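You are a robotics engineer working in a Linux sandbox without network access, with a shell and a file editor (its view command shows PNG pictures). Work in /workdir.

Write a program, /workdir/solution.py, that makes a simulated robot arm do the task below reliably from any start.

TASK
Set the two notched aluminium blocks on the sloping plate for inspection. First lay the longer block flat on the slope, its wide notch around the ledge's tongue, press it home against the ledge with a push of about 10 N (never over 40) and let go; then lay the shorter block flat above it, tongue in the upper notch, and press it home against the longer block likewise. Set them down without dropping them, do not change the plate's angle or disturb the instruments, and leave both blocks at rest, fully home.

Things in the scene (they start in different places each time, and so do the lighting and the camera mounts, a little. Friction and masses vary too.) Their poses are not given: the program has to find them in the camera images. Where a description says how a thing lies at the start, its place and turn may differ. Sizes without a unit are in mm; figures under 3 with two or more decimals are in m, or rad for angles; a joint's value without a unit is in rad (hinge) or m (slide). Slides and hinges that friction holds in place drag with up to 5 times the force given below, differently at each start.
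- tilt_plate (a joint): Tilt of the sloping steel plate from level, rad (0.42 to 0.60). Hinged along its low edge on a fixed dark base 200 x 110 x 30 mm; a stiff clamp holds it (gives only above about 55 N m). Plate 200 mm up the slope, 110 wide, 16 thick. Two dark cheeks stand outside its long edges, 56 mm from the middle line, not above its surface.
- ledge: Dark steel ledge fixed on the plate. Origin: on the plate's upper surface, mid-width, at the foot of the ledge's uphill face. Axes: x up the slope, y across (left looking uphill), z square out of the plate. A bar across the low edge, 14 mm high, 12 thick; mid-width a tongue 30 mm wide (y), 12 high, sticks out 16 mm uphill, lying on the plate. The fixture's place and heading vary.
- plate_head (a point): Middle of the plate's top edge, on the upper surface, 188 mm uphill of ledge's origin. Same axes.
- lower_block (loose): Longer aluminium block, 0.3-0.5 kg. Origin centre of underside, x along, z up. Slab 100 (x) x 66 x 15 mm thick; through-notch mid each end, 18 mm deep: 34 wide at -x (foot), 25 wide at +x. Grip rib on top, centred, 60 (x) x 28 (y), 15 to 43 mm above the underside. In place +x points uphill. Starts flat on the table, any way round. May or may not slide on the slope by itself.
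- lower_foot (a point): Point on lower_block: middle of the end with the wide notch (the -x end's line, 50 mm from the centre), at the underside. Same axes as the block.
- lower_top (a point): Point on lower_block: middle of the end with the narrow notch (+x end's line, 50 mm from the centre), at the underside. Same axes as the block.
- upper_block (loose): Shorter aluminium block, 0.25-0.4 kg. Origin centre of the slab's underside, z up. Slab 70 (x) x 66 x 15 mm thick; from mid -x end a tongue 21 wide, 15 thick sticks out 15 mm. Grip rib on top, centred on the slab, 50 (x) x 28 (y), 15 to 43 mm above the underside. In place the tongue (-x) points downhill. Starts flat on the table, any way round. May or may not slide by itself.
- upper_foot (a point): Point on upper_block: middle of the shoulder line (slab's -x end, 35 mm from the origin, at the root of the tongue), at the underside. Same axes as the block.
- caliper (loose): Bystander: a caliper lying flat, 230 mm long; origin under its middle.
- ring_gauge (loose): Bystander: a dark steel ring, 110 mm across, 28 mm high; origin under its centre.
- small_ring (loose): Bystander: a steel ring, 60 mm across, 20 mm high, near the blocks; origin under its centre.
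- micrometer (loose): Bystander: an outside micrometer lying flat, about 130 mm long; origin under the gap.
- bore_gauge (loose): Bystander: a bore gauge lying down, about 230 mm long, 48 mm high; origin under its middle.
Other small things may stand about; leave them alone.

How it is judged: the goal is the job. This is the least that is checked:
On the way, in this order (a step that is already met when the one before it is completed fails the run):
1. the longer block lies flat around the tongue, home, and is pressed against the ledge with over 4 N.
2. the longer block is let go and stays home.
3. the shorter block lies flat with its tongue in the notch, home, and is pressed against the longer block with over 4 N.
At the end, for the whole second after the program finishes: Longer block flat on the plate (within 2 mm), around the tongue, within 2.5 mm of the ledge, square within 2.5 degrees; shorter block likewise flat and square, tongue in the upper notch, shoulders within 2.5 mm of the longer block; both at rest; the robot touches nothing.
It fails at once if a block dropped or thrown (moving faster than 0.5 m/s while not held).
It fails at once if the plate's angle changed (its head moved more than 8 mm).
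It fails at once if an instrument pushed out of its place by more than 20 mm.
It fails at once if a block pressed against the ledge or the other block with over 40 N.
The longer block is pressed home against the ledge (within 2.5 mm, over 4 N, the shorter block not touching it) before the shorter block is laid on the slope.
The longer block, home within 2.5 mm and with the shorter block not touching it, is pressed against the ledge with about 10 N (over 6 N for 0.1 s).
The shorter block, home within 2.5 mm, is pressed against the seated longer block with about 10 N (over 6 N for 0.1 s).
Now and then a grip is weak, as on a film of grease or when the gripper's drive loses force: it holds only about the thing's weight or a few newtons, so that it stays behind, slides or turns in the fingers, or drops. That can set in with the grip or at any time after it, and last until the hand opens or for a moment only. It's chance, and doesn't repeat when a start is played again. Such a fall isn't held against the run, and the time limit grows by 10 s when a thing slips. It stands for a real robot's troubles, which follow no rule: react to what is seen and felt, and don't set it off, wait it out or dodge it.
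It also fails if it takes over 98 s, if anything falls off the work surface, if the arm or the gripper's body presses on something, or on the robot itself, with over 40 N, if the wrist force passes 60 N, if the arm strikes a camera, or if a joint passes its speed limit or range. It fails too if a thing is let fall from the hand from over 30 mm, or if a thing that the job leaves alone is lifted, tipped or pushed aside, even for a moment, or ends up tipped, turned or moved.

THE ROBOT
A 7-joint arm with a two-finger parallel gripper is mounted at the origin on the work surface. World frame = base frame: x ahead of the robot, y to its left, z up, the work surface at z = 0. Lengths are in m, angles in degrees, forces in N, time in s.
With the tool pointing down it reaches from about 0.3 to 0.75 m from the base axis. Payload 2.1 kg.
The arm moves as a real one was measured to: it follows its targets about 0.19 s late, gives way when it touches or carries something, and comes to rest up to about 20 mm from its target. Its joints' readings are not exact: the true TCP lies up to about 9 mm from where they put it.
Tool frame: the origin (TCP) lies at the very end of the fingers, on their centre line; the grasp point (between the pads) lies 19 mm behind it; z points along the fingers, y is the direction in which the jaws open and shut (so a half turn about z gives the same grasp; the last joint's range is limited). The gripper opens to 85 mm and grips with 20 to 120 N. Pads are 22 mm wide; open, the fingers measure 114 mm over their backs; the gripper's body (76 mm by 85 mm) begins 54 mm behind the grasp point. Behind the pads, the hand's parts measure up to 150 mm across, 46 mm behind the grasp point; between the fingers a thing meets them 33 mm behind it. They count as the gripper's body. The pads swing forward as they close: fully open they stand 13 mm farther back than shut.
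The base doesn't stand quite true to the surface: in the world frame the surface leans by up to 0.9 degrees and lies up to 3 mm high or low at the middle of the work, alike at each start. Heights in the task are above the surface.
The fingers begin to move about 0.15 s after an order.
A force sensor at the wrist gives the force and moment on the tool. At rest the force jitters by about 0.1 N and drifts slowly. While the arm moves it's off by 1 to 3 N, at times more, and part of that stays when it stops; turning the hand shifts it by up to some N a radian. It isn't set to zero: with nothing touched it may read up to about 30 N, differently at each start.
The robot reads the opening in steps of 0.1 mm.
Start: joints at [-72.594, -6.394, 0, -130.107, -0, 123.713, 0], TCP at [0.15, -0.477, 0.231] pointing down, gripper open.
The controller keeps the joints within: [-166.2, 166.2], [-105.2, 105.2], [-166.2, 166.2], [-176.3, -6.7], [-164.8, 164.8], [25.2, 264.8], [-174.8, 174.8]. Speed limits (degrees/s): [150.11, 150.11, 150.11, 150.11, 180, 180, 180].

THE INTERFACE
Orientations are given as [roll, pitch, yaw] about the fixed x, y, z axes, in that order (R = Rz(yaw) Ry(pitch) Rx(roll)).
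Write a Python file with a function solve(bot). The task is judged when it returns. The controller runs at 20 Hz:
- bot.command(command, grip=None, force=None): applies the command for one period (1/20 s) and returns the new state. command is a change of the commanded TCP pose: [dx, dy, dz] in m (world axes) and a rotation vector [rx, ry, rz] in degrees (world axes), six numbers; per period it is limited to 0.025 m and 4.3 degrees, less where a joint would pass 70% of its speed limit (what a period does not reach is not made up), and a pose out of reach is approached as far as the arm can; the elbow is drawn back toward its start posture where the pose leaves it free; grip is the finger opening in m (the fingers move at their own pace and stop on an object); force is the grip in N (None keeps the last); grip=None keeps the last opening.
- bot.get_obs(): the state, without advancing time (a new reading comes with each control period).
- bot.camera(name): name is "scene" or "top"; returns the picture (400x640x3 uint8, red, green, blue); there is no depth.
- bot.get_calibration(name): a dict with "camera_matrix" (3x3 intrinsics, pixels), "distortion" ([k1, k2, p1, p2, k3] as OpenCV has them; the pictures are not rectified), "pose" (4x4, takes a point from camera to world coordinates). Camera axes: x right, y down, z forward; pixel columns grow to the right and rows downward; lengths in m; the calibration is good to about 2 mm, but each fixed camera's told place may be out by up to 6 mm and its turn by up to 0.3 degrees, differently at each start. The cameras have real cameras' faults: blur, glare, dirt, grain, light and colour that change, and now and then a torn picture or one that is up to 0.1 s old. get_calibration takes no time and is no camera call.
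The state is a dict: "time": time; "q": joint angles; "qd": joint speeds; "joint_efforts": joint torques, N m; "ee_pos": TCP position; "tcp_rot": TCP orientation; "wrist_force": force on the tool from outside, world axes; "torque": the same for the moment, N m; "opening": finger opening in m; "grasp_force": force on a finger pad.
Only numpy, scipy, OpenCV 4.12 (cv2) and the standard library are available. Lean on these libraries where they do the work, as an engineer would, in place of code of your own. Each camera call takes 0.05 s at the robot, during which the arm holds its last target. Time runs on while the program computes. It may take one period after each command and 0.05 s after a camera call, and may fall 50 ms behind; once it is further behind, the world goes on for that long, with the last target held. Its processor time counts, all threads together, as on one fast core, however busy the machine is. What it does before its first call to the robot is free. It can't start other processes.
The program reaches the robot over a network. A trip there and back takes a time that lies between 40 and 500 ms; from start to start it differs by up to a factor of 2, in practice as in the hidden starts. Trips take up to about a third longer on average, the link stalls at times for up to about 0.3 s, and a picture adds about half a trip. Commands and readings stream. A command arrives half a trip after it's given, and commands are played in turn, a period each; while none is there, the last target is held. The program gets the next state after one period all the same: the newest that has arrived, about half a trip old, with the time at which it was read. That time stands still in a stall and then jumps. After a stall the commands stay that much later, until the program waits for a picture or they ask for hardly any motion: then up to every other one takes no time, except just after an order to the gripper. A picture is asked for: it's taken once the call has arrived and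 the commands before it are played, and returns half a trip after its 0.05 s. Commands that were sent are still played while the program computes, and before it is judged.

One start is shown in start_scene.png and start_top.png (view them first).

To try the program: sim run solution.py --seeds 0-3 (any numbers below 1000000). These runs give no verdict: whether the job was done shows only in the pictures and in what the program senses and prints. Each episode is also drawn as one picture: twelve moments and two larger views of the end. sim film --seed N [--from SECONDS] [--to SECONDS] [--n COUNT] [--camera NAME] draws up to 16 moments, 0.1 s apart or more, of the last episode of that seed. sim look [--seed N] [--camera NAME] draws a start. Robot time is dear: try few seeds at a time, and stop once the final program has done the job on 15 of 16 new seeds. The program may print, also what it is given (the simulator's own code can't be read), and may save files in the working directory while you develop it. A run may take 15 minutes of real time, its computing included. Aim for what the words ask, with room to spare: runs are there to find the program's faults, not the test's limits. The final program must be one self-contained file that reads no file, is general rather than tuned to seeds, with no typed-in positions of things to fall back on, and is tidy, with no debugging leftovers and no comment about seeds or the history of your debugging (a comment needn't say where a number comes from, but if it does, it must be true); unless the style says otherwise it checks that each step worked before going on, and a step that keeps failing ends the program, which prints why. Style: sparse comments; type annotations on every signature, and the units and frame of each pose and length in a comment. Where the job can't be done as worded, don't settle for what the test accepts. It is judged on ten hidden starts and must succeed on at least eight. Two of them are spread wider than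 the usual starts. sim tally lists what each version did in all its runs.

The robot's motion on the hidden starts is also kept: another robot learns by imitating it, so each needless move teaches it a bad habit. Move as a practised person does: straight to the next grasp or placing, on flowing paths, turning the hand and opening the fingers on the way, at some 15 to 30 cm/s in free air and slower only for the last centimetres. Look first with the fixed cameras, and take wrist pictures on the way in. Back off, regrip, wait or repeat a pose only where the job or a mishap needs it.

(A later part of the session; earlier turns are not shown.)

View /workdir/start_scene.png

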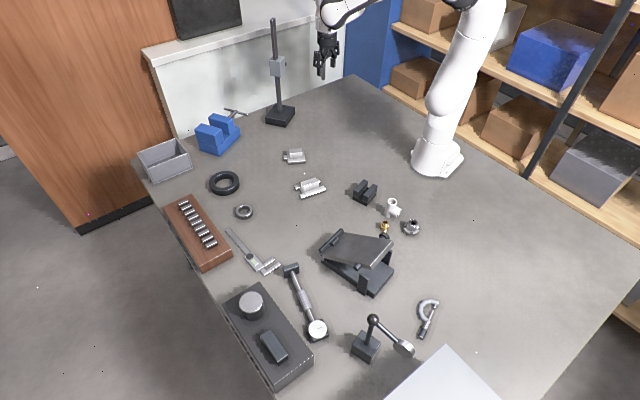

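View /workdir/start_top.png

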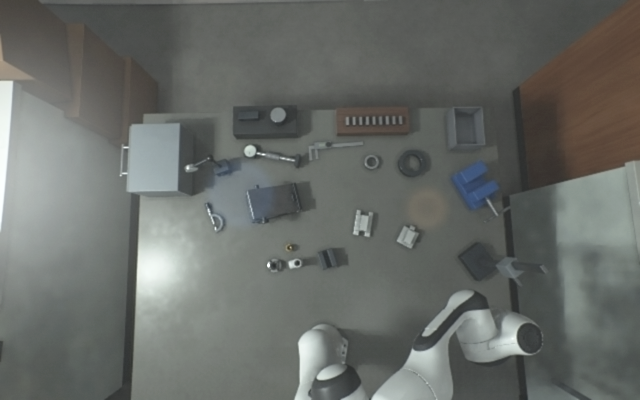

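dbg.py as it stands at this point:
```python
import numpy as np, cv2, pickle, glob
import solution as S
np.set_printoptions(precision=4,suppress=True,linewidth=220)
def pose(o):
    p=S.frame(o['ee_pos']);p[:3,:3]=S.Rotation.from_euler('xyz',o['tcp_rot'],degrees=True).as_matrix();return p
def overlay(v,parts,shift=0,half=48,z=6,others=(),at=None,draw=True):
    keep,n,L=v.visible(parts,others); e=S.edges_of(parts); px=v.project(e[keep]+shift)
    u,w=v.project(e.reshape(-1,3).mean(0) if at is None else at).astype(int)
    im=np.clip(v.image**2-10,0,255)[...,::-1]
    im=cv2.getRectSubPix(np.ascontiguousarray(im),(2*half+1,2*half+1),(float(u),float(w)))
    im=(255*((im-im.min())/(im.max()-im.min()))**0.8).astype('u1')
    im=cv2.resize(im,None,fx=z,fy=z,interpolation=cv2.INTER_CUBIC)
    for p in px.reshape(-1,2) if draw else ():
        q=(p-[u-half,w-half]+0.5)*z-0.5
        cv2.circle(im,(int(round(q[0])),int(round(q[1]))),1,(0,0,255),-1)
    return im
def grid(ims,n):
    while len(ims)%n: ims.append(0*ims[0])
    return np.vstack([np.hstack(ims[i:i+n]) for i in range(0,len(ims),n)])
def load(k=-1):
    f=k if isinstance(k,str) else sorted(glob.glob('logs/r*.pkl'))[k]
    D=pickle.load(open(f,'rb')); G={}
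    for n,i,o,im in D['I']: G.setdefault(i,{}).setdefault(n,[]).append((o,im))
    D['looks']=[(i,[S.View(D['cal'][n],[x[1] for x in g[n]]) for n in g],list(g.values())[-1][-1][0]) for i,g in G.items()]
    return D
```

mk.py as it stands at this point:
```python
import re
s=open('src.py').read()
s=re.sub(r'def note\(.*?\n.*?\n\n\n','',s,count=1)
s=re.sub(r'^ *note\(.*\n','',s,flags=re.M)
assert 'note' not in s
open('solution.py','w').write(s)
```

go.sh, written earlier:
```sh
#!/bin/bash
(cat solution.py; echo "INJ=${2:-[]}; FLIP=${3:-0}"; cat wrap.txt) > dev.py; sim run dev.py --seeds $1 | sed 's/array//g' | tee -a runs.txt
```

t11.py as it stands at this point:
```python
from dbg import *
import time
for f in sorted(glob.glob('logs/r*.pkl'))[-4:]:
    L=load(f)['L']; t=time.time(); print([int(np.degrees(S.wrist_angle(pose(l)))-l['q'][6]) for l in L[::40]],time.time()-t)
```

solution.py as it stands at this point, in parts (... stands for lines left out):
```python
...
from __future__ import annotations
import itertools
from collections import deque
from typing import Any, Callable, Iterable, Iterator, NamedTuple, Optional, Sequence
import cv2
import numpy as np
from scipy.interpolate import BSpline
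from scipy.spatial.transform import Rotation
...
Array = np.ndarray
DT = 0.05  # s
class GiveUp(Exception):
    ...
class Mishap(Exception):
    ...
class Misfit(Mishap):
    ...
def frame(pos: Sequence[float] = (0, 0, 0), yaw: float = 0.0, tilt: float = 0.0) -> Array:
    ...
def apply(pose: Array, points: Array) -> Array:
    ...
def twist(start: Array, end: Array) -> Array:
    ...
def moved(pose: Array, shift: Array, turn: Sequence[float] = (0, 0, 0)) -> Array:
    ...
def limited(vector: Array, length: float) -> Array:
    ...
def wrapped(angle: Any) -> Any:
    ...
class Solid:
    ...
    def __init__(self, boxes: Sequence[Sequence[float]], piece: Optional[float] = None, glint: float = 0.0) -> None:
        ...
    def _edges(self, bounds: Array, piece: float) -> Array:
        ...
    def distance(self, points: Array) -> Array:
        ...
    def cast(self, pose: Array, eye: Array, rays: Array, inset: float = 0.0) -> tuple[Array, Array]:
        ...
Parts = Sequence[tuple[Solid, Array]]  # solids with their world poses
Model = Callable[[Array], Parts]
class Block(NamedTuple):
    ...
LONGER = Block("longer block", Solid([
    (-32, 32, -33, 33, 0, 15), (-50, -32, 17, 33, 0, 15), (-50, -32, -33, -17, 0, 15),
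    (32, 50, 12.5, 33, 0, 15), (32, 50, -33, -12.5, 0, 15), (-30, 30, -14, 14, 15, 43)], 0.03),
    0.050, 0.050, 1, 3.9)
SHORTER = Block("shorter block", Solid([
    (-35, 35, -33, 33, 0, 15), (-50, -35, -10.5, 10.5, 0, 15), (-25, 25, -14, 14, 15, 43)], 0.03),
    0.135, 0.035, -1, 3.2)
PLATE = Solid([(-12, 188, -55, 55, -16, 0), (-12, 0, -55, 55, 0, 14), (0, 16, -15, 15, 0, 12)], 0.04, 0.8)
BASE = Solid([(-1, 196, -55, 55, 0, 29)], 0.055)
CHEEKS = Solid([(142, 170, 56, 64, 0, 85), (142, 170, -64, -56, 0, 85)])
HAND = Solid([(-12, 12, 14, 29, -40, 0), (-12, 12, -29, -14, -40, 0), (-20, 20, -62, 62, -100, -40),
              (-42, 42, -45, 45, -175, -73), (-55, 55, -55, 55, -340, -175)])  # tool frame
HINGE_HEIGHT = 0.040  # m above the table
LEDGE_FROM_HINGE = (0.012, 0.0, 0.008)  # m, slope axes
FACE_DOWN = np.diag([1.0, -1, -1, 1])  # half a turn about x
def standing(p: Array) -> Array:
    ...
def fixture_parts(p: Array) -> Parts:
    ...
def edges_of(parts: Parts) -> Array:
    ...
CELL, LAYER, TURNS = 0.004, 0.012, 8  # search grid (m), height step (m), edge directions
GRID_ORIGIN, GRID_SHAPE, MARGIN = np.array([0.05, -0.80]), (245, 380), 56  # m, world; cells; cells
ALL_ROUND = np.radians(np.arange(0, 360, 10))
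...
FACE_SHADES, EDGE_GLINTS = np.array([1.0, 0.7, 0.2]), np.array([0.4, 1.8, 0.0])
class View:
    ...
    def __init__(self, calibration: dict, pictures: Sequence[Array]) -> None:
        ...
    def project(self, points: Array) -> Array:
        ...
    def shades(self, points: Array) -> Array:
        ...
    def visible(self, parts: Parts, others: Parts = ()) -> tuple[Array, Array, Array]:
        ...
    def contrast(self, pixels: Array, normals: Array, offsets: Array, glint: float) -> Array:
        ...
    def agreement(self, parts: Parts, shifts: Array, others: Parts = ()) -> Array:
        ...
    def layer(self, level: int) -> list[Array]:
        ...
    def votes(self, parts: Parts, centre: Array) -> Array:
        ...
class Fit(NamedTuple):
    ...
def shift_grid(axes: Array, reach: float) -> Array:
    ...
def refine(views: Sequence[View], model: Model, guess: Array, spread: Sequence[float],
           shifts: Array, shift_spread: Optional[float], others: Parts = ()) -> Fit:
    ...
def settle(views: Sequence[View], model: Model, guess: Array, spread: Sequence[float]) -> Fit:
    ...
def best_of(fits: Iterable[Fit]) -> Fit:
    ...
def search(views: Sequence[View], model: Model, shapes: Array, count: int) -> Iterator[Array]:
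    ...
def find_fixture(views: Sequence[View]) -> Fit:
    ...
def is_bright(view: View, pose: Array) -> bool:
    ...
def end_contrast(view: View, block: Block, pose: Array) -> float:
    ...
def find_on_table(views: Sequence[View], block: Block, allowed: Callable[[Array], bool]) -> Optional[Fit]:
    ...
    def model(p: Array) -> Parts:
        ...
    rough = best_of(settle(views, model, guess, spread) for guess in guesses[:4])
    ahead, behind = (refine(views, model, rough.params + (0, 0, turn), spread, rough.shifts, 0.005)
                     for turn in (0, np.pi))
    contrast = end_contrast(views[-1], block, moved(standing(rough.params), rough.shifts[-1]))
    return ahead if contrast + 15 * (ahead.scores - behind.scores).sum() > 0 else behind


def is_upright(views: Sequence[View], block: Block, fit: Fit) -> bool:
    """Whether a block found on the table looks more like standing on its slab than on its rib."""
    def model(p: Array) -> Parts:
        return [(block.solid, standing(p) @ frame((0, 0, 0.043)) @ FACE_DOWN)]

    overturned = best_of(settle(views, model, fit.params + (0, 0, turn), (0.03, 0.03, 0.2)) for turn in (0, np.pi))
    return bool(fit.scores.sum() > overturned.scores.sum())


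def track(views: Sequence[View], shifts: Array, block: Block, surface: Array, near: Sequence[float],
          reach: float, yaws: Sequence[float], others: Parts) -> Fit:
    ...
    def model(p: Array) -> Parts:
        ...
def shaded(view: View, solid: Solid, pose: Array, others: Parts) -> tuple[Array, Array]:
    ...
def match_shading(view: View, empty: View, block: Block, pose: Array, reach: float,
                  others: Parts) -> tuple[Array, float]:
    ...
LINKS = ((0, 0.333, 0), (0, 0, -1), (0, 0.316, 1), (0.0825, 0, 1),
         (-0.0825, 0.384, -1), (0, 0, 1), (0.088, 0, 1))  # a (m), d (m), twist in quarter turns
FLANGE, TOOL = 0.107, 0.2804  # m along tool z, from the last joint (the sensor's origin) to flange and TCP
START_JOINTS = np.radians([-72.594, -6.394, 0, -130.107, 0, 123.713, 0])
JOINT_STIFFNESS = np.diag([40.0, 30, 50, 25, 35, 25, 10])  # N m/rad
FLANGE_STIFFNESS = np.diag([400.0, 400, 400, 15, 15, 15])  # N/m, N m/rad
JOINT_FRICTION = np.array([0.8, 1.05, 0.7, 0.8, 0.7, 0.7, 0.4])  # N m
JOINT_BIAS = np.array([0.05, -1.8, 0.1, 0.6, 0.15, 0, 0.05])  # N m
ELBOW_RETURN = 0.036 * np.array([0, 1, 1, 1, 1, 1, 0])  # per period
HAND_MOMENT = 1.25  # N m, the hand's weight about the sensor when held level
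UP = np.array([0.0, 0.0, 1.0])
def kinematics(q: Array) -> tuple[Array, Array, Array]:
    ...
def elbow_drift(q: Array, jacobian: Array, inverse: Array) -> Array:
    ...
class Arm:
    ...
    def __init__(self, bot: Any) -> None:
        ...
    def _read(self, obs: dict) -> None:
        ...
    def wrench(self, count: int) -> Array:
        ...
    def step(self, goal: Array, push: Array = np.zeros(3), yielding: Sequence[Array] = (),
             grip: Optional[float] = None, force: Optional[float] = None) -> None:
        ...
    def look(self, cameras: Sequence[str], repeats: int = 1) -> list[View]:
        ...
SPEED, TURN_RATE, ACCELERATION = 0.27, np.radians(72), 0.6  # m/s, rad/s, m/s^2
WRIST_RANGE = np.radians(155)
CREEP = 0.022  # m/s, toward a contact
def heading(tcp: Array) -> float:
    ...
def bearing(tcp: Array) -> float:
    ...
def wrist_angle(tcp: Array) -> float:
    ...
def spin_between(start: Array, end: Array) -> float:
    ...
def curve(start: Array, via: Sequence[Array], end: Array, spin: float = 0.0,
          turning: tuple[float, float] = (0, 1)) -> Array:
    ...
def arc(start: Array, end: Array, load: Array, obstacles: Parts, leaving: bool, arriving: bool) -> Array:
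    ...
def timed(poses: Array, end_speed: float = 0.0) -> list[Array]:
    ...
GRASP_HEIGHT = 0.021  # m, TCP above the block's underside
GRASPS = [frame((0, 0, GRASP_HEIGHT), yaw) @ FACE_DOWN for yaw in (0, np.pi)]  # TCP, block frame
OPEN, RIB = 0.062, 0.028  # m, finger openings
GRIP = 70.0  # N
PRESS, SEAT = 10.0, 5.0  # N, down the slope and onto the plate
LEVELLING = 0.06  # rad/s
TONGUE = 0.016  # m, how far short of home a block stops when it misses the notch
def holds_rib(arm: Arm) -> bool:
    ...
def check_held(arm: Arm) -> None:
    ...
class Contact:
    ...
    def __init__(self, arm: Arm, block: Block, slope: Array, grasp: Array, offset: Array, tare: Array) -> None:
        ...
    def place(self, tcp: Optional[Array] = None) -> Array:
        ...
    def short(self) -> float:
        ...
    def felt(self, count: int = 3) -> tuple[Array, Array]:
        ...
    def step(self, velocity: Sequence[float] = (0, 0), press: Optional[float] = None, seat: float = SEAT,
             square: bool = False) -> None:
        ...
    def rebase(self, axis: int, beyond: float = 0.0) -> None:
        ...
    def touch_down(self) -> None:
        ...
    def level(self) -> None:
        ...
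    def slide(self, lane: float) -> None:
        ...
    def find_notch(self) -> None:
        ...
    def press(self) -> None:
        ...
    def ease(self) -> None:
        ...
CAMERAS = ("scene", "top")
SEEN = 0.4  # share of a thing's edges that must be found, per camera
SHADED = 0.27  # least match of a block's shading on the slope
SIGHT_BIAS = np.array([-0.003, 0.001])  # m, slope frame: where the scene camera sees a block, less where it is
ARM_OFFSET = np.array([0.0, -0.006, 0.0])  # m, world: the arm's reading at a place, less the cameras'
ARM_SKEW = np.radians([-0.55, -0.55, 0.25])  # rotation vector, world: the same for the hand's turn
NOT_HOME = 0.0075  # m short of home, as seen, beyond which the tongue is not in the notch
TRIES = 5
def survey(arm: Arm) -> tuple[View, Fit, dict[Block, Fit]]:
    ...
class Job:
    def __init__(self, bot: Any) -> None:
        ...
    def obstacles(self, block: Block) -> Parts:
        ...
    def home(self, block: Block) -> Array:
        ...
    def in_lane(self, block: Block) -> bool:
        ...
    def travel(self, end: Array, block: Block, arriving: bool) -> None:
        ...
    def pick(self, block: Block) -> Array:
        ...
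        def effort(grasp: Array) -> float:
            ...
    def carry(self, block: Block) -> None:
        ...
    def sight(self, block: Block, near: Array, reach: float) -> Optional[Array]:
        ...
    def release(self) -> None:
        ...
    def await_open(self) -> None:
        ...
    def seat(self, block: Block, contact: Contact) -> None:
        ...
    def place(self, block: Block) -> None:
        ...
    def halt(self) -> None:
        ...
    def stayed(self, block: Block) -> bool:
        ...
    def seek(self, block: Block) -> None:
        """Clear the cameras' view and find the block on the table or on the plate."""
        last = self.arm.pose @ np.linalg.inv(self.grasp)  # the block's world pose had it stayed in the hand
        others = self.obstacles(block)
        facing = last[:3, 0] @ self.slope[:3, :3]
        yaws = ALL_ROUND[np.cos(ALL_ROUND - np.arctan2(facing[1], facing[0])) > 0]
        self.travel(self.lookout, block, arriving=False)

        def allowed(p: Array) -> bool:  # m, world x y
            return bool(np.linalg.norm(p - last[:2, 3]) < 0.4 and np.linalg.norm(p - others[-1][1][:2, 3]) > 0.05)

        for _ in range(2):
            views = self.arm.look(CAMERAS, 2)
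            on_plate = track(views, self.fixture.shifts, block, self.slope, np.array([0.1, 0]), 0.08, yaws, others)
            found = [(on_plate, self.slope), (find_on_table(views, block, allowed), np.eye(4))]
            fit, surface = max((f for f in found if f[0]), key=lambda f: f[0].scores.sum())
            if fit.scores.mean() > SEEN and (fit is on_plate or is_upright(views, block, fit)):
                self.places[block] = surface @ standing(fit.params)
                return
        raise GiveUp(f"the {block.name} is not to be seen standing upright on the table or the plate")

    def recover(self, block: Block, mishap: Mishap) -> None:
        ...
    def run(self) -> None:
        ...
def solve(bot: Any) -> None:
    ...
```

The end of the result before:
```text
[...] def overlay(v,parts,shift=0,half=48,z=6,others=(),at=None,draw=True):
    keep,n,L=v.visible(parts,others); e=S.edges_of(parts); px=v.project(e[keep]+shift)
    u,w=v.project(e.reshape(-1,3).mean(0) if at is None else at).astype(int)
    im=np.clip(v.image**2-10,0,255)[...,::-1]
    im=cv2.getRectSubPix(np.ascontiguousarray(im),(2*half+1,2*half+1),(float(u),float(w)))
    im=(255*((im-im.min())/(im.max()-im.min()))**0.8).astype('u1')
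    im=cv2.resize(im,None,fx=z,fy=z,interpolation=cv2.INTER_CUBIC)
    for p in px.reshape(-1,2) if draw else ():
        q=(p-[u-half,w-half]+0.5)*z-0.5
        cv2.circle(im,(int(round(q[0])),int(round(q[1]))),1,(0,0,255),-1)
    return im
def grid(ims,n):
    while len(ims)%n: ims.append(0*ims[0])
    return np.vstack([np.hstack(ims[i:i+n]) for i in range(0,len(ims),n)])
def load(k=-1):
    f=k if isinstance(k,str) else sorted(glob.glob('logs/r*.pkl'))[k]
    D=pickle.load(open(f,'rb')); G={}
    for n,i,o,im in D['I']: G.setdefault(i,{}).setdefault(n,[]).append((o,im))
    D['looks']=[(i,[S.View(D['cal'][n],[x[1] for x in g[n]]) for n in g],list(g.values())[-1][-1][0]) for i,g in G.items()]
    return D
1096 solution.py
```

```bash
cd /workdir && cat > t16.py <<'EOF'
from dbg import *
fs=sorted(glob.glob('logs/r*.pkl'))
D=load([f for f in fs if '985645' in f][0]); V=[l for l in D['looks'] if len(l[1])==2][1][1]
fit=S.find_on_table(V,S.LONGER,lambda p: np.linalg.norm(p-(.68,-.04))<.05); print('overturned case:',fit.scores,S.is_upright(V,S.LONGER,fit))
r=[]
for f in fs[1:]:
    D=load(f); V=D['looks'][0][1]
    for B,x in zip((S.LONGER,S.SHORTER),D['N'][0][2][1:3]): r.append(int(S.is_upright(V,B,S.Fit(*x))))
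print(r)
EOF
python3 t16.py; python3 - <<'EOF'
import ast,re
s=open('/workdir/solution.py').read(); t=ast.parse(s)
for n in ast.walk(t):
    if isinstance(n,ast.FunctionDef):
        if n.returns is None or any(a.annotation is None and a.arg!='self' for a in n.args.args): print('unannotated',n.name)
names=set(re.findall(r'[A-Za-z_]\w*',s))
defs=[n.name for n in ast.walk(t) if isinstance(n,(ast.FunctionDef,ast.ClassDef))]+[n.id for n in ast.walk(t) if isinstance(n,ast.Name) and isinstance(n.ctx,ast.Store)]+[a.name for n in ast.walk(t) if isinstance(n,(ast.Import,ast.ImportFrom)) for a in n.names]+[n.attr for n in ast.walk(t) if isinstance(n,ast.Attribute) and isinstance(n.ctx,ast.Store)]
print([d for d in set(defs) if len(re.findall(r'\b'+re.escape(d)+r'\b',s))<2])
for f in ast.walk(t):
    if isinstance(f,ast.FunctionDef):
        st={n.id for n in ast.walk(f) if isinstance(n,ast.Name) and isinstance(n.ctx,ast.Store)}|{a.arg for a in f.args.args}
        ld={n.id for n in ast.walk(f) if isinstance(n,ast.Name) and isinstance(n.ctx,ast.Load)}
        if st-ld-{'_'}: print(f.name,st-ld-{'_'})
EOF
```

```text
overturned case: [0.4211 0.5423] False
[0, 1, 1, 1, 1, 1, 1, 1, 1, 1, 1, 1, 0, 1, 1, 1, 1, 0, 1, 0, 0, 1, 0, 0, 1, 1, 1, 1, 1, 1, 1, 1, 1, 0, 1, 1, 1, 1, 1, 1]
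['annotations', 'numpy']
```

```bash
cd /workdir && cat > t16.py <<'EOF'
from dbg import *
fs=sorted(glob.glob('logs/r*.pkl'))
def m(V,B,fit):
    model=lambda p:[(B.solid,S.standing(p)@S.frame((0,0,.043))@S.FACE_DOWN)]
    o=S.best_of(S.settle(V,model,fit.params+(0,0,t),(.03,.03,.2)) for t in (0,np.pi))
    print(B.name[0],fit.scores.round(2),o.scores.round(2),round((fit.scores-o.scores).sum(),2),(fit.shifts[:,2]*1e3).round(1),(o.shifts[:,2]*1e3).round(1))
D=load([f for f in fs if '985645' in f][0]); V=[l for l in D['looks'] if len(l[1])==2][1][1]
fit=S.find_on_table(V,S.LONGER,lambda p: np.linalg.norm(p-(.68,-.04))<.05); m(V,S.LONGER,fit)
for f in fs[1:]:
    D=load(f); V=D['looks'][0][1]
    for B,x in zip((S.LONGER,S.SHORTER),D['N'][0][2][1:3]): m(V,B,S.Fit(*x))
EOF
python3 t16.py
```

```text
l [0.42 0.54] [0.52 0.82] -0.38 [2.1 1. ] [-5.  -0.7]
l [0.62 0.74] [0.56 0.83] -0.04 [-3.3 -0.3] [-3.  -1.4]
s [0.47 0.73] [0.42 0.64] 0.12 [-7.2 -0.8] [-4.9 -1.4]
l [0.79 0.78] [0.4  0.82] 0.36 [-4.1  0.8] [-4.   0.8]
s [0.86 0.76] [0.59 0.8 ] 0.22 [-2.1  0.8] [-7.8 -0.4]
l [0.6  0.68] [0.52 0.63] 0.12 [-1.3 -2.3] [-5.9 -1.3]
s [0.73 0.74] [0.61 0.74] 0.11 [-0.7 -1.3] [-4.3 -1.7]
l [0.68 0.8 ] [0.53 0.87] 0.08 [3.1 0.6] [-2.5 -0.7]
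s [0.78 0.71] [0.53 0.6 ] 0.36 [-0.5  0.4] [-2.9 -0.5]
l [0.69 0.77] [0.41 0.79] 0.26 [-0.5  0. ] [-2.5 -0.8]
s [0.77 0.72] [0.54 0.7 ] 0.26 [-1.   0.6] [-4.4 -0.7]
l [0.55 0.72] [0.49 0.69] 0.09 [-3.9 -0.4] [-3.3 -1.4]
s [0.67 0.8 ] [0.57 0.86] 0.04 [-1.5 -0.7] [-5.4 -1.8]
l [0.57 0.75] [0.59 0.78] -0.05 [ 2.2 -0.9] [-5.7 -1.9]
s [0.78 0.76] [0.71 0.82] 0.01 [ 2.  -0.5] [-2.5 -1.2]
l [0.73 0.72] [0.54 0.68] 0.22 [-0.8 -1.9] [-4.9 -2.1]
s [0.7  0.64] [0.49 0.61] 0.24 [ 1.1 -1.4] [-2.1 -2.3]
l [0.78 0.67] [0.45 0.74] 0.27 [-2.2  2. ] [-4.6  0.6]
s [0.7  0.58] [0.55 0.81] -0.07 [-0.4  1. ] [-4.3 -0.1]
l [0.64 0.38] [0.38 0.47] 0.17 [-1.7  0.4] [-5.5  0.6]
s [0.55 0.64] [0.57 0.71] -0.09 [-1.8 -0.2] [-2.7 -1.1]
l [0.47 0.82] [0.44 0.91] -0.06 [-3.3 -0.4] [-6.3 -1.3]
s [0.41 0.79] [0.29 0.82] 0.09 [-3.7  0.7] [-5.5 -0.7]
l [0.66 0.58] [0.56 0.73] -0.05 [-1.7  0.8] [-5.9 -0.1]
s [0.63 0.69] [0.61 0.89] -0.17 [0.1 0.1] [-3.9 -0.9]
l [0.71 0.76] [0.43 0.76] 0.28 [-3.6 -0.9] [-7.1 -1. ]
s [0.72 0.77] [0.53 0.68] 0.27 [-2.4  0.2] [-5.8 -0.4]
l [0.76 0.86] [0.64 0.85] 0.13 [1.6 0.1] [-5.7 -1.1]
s [0.77 0.73] [0.56 0.75] 0.2 [-0.2 -0.6] [-2.9 -0.7]
l [0.71 0.76] [0.43 0.76] 0.28 [-3.6 -0.9] [-7.1 -1. ]
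s [0.72 0.77] [0.53 0.68] 0.27 [-2.4  0.2] [-5.8 -0.4]
l [0.47 0.71] [0.37 0.73] 0.08 [-4.1 -0.3] [-4.3 -0.5]
s [0.54 0.75] [0.53 0.75] 0.01 [-2.7 -0.5] [-6.2 -1.3]
l [0.62 0.86] [0.55 0.85] 0.08 [-1.9 -0.8] [-6.  -1.7]
s [0.76 0.52] [0.54 0.79] -0.05 [-3.3  1.2] [-5.9  0.5]
l [0.47 0.71] [0.37 0.73] 0.08 [-4.1 -0.3] [-4.3 -0.5]
s [0.54 0.75] [0.53 0.75] 0.01 [-2.7 -0.5] [-6.2 -1.3]
l [0.35 0.75] [0.19 0.86] 0.05 [-3.2  0.3] [-4.9 -1.3]
s [0.66 0.66] [0.27 0.74] 0.31 [-6.9 -0.4] [-3.7 -0.5]
l [0.63 0.74] [0.37 0.7 ] 0.3 [-3.5 -1.7] [-2.1 -1.8]
s [0.6  0.69] [0.43 0.83] 0.03 [-0.1 -0.6] [-4.8 -1.2]
```

```bash
cd /workdir && python3 - <<'EOF'
s=open('src.py').read()
s=s.replace('''def is_upright(views: Sequence[View], block: Block, fit: Fit) -> bool:
    """Whether a block found on the table looks more like standing on its slab than on its rib."""''','''def is_overturned(views: Sequence[View], block: Block, fit: Fit) -> bool:
    """Whether a block found on the table looks clearly more like standing on its rib than on its slab."""''')
s=s.replace("return bool(fit.scores.sum() > overturned.scores.sum())","return bool(overturned.scores.sum() > fit.scores.sum() + 0.25)")
s=s.replace("(fit is on_plate or is_upright(views, block, fit))","(fit is on_plate or not is_overturned(views, block, fit))")
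open('src.py','w').write(s)
EOF
python3 mk.py; ./go.sh 20-21 "[('drop','carry',2,14)]"
```

```text
seed 20: ran (46.9 s, 2.56 s of it while the program computed)
  peaks (forces smoothed over 0.04 s; joint_speed as a share of its limit): {'wrist_N': 12.57, 'joint_speed': 0.42}
  printed:
    3.2 fit (([0.4524, 0.0833, 1.5864, 0.5008]), ([0.73, 0.78])) (([ 0.4412, -0.2033,  5.6307]), ([0.79, 0.8 ])) (([ 0.5558, -0.0235,  1.1489]), ([0.74, 0.76])) 8
    11.4 seen (([0.0692, 0.0069]), 0.37) [ 0.0802 -0.0017  0.0022]
    13.5 feel [ 0.0609 -0.0007  0.0002]
    13.7 feel2 0.00922427565433376 0.21944468176804816
    14.8 in [0.0577 0.0046 0.0004] False
    16.0 press [0.0456 0.0043 0.0002]
    17.9 seen (([0.0472, 0.0012]), 0.44) [0.0452 0.004  0.0003]
    INJECT drop 21.2917 [ 0.5551 -0.0287  0.0458]
    shorter block: it is not in the fingers
    23.3 stayed (([-0.0004,  0.0227, -0.03  ]), ([0.09]))
    29.7 sought (([ 0.0642, -0.0018,  0.114 ]), ([0.4 , 0.48])) (([0.5711, 0.0514, 0.4359]), ([0.65, 0.8 ]))
    39.8 seen (([0.166 , 0.0007]), 0.44) [ 0.164   0.0017 -0.0033]
    41.9 press [ 0.1346  0.004  -0.0004]
    43.9 seen (([ 0.1333, -0.0001]), 0.54) [ 0.1343  0.0039 -0.0004]
    Both blocks are home.
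    logs/r179922051848.pkl
seed 21: ran (41.41 s, 1.93 s of it while the program computed)
  peaks (forces smoothed over 0.04 s; joint_speed as a share of its limit): {'wrist_N': 10.88, 'joint_speed': 0.44}
  printed:
    2.2 fit (([0.5666, 0.0653, 1.2432, 0.553 ]), ([0.59, 0.6 ])) (([ 0.5583, -0.022 ,  1.388 ]), ([0.48, 0.83])) (([ 0.5745, -0.4052,  3.6532]), ([0.58, 0.62])) 7
    10.8 seen (([ 0.0831, -0.0031]), 0.65) [ 0.0811 -0.0003  0.002 ]
    13.5 press [0.0505 0.0012 0.0002]
    15.1 seen (([0.0494, 0.0021]), 0.67) [0.0504 0.0013 0.0002]
    INJECT drop 19.85 [ 0.5775 -0.4061  0.0565]
    shorter block: it is not in the fingers
    21.6 stayed (([-0.0272, -0.0154,  0.1788]), ([0.1]))
    25.8 sought (([0.0507, 0.0032, 0.0144]), ([0.41, 0.6 ])) (([ 0.6092, -0.2948,  2.5388]), ([0.52, 0.66]))
    34.4 seen (([0.172 , 0.0013]), 0.78) [ 0.165  -0.0001  0.0029]
    37.0 press [0.1366 0.0025 0.0003]
    38.6 seen (([0.1334, 0.003 ]), 0.64) [0.1364 0.0022 0.0004]
    Both blocks are home.
    logs/r179922050991.pkl
seed 20 drawn, picture: /workdir/pics/film_34_20.png
seed 21 drawn, picture: /workdir/pics/film_34_21.png
2 run
```

```bash
cd /workdir && cat s7.py; sed -i 's/S.on_table/S.standing/g' s7.py ends.py; python3 s7.py logs/r179922051848.pkl
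```

```text
from dbg import *
import sys
D=load(sys.argv[1]); fx=S.Fit(*D['N'][0][2][0]); parts=S.fixture_parts(fx.params); sl=parts[0][1]
at=S.apply(sl,np.array([.085,0,.0])); bl=[(B.solid,sl@S.frame((B.home,0,0))) for B in (S.LONGER,S.SHORTER)]
v0=D['looks'][0][1][0]; v1=D['looks'][-1][1][0]
cv2.imwrite('z1.png',grid([overlay(v0,parts,fx.shifts[0],half=44,z=7,at=at)]+[overlay(v1,parts+bl,fx.shifts[0],half=44,z=7,at=at,draw=d) for d in(0,1)],3))
```

```bash
cd /workdir && cat > s8.py <<'EOF'
from dbg import *
import sys
D=load(sys.argv[1]); fx=S.Fit(*D['N'][0][2][0]); parts=S.fixture_parts(fx.params); sl=parts[0][1]
at=S.apply(sl,np.array([.085,0,.0])); ims=[overlay(D['looks'][0][1][0],parts,fx.shifts[0],half=40,z=6,at=at)]
for i,t,a in D['N']:
    if t=='seen':
        v=[l for l in D['looks'] if l[0]==i][0][1][0]; p=a[0][0]; B=S.LONGER if p[0]<.11 else S.SHORTER
        ims+=[overlay(v,[(B.solid,sl@S.frame((*(p+S.SIGHT_BIAS),0)))],fx.shifts[0],half=40,z=6,at=at,draw=d) for d in ((0,1) if len(ims)==1 else (1,))]
cv2.imwrite('z1.png',grid(ims[:6],3))
EOF
python3 s8.py logs/r179922051848.pkl
```

View /workdir/z1.png

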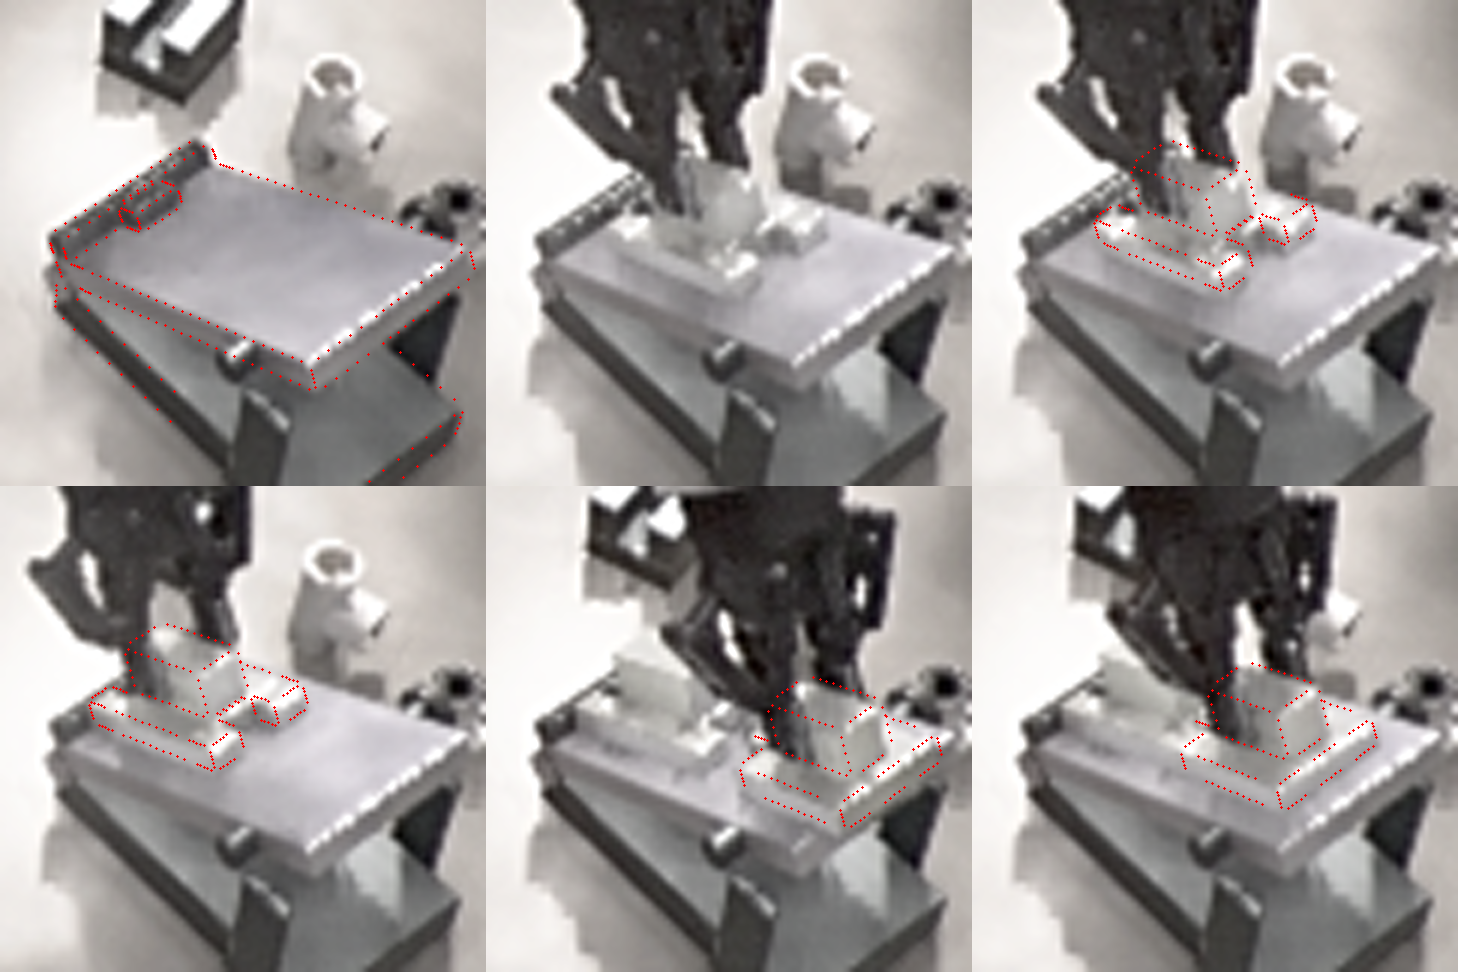

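```bash
cd /workdir && python3 - <<'EOF'
s=open('src.py').read()
a='''            on_plate = track(views, self.fixture.shifts, block, self.slope, np.array([0.1, 0]), 0.08, yaws, others)
'''
assert a in s
s=s.replace(a,'''            on_plate = track(views, self.fixture.shifts, block, self.slope, middle, reach, yaws, others)
''')
a='''        self.travel(self.lookout, block, arriving=False)
'''
s=s.replace(a,'''        reach = (PLATE.hi[0, 0] - block.home) / 2 + 0.005  # m
        middle = np.array([(PLATE.hi[0, 0] + block.home) / 2, 0])  # m, slope frame: of the plate's free part
'''+a)
open('src.py','w').write(s)
EOF
python3 mk.py; cat > t17.py <<'EOF'
from dbg import *
for f in sorted(glob.glob('logs/r*.pkl'))[-2:]:
    D=load(f); fx=S.Fit(*D['N'][0][2][0]); parts=S.fixture_parts(fx.params); sl=parts[0][1]; V=[l for l in D['looks'] if len(l[1])==2][1][1]
    oth=[*parts,(S.LONGER.solid,sl@S.frame((.05,0,0)))]
    print(S.track(V,fx.shifts,S.SHORTER,sl,np.array([.1615,0]),.0315,S.ALL_ROUND[np.cos(S.ALL_ROUND)>0],oth)[::2])
EOF
python3 t17.py; sim run solution.py --seeds 200-203 | tee -a final.txt
```

```text
(array([ 0.1595, -0.019 ,  1.414 ]), array([0.2812, 0.2392]))
(array([0.1542, 0.0224, 0.003 ]), array([0.3729, 0.4001]))
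seed 200: ran (30.15 s, 1.94 s of it while the program computed)
  peaks (forces smoothed over 0.04 s; joint_speed as a share of its limit): {'wrist_N': 12.04, 'joint_speed': 0.43}
  printed:
    Both blocks are home.
seed 201: ran (28.54 s, 1.77 s of it while the program computed)
  peaks (forces smoothed over 0.04 s; joint_speed as a share of its limit): {'wrist_N': 12.58, 'joint_speed': 0.45}
  printed:
    Both blocks are home.
seed 202: ran (31.96 s, 2.13 s of it while the program computed)
  peaks (forces smoothed over 0.04 s; joint_speed as a share of its limit): {'wrist_N': 10.95, 'joint_speed': 0.42}
  printed:
    Both blocks are home.
seed 203: ran (31.55 s, 1.66 s of it while the program computed)
  peaks (forces smoothed over 0.04 s; joint_speed as a share of its limit): {'wrist_N': 11.41, 'joint_speed': 0.42}
  printed:
    Both blocks are home.
seed 200 drawn, picture: /workdir/pics/film_38_200.png
seed 201 drawn, picture: /workdir/pics/film_38_201.png
seed 202 drawn, picture: /workdir/pics/film_38_202.png
seed 203 drawn, picture: /workdir/pics/film_38_203.png
4 run
```

View /workdir/pics/film_38_200.png

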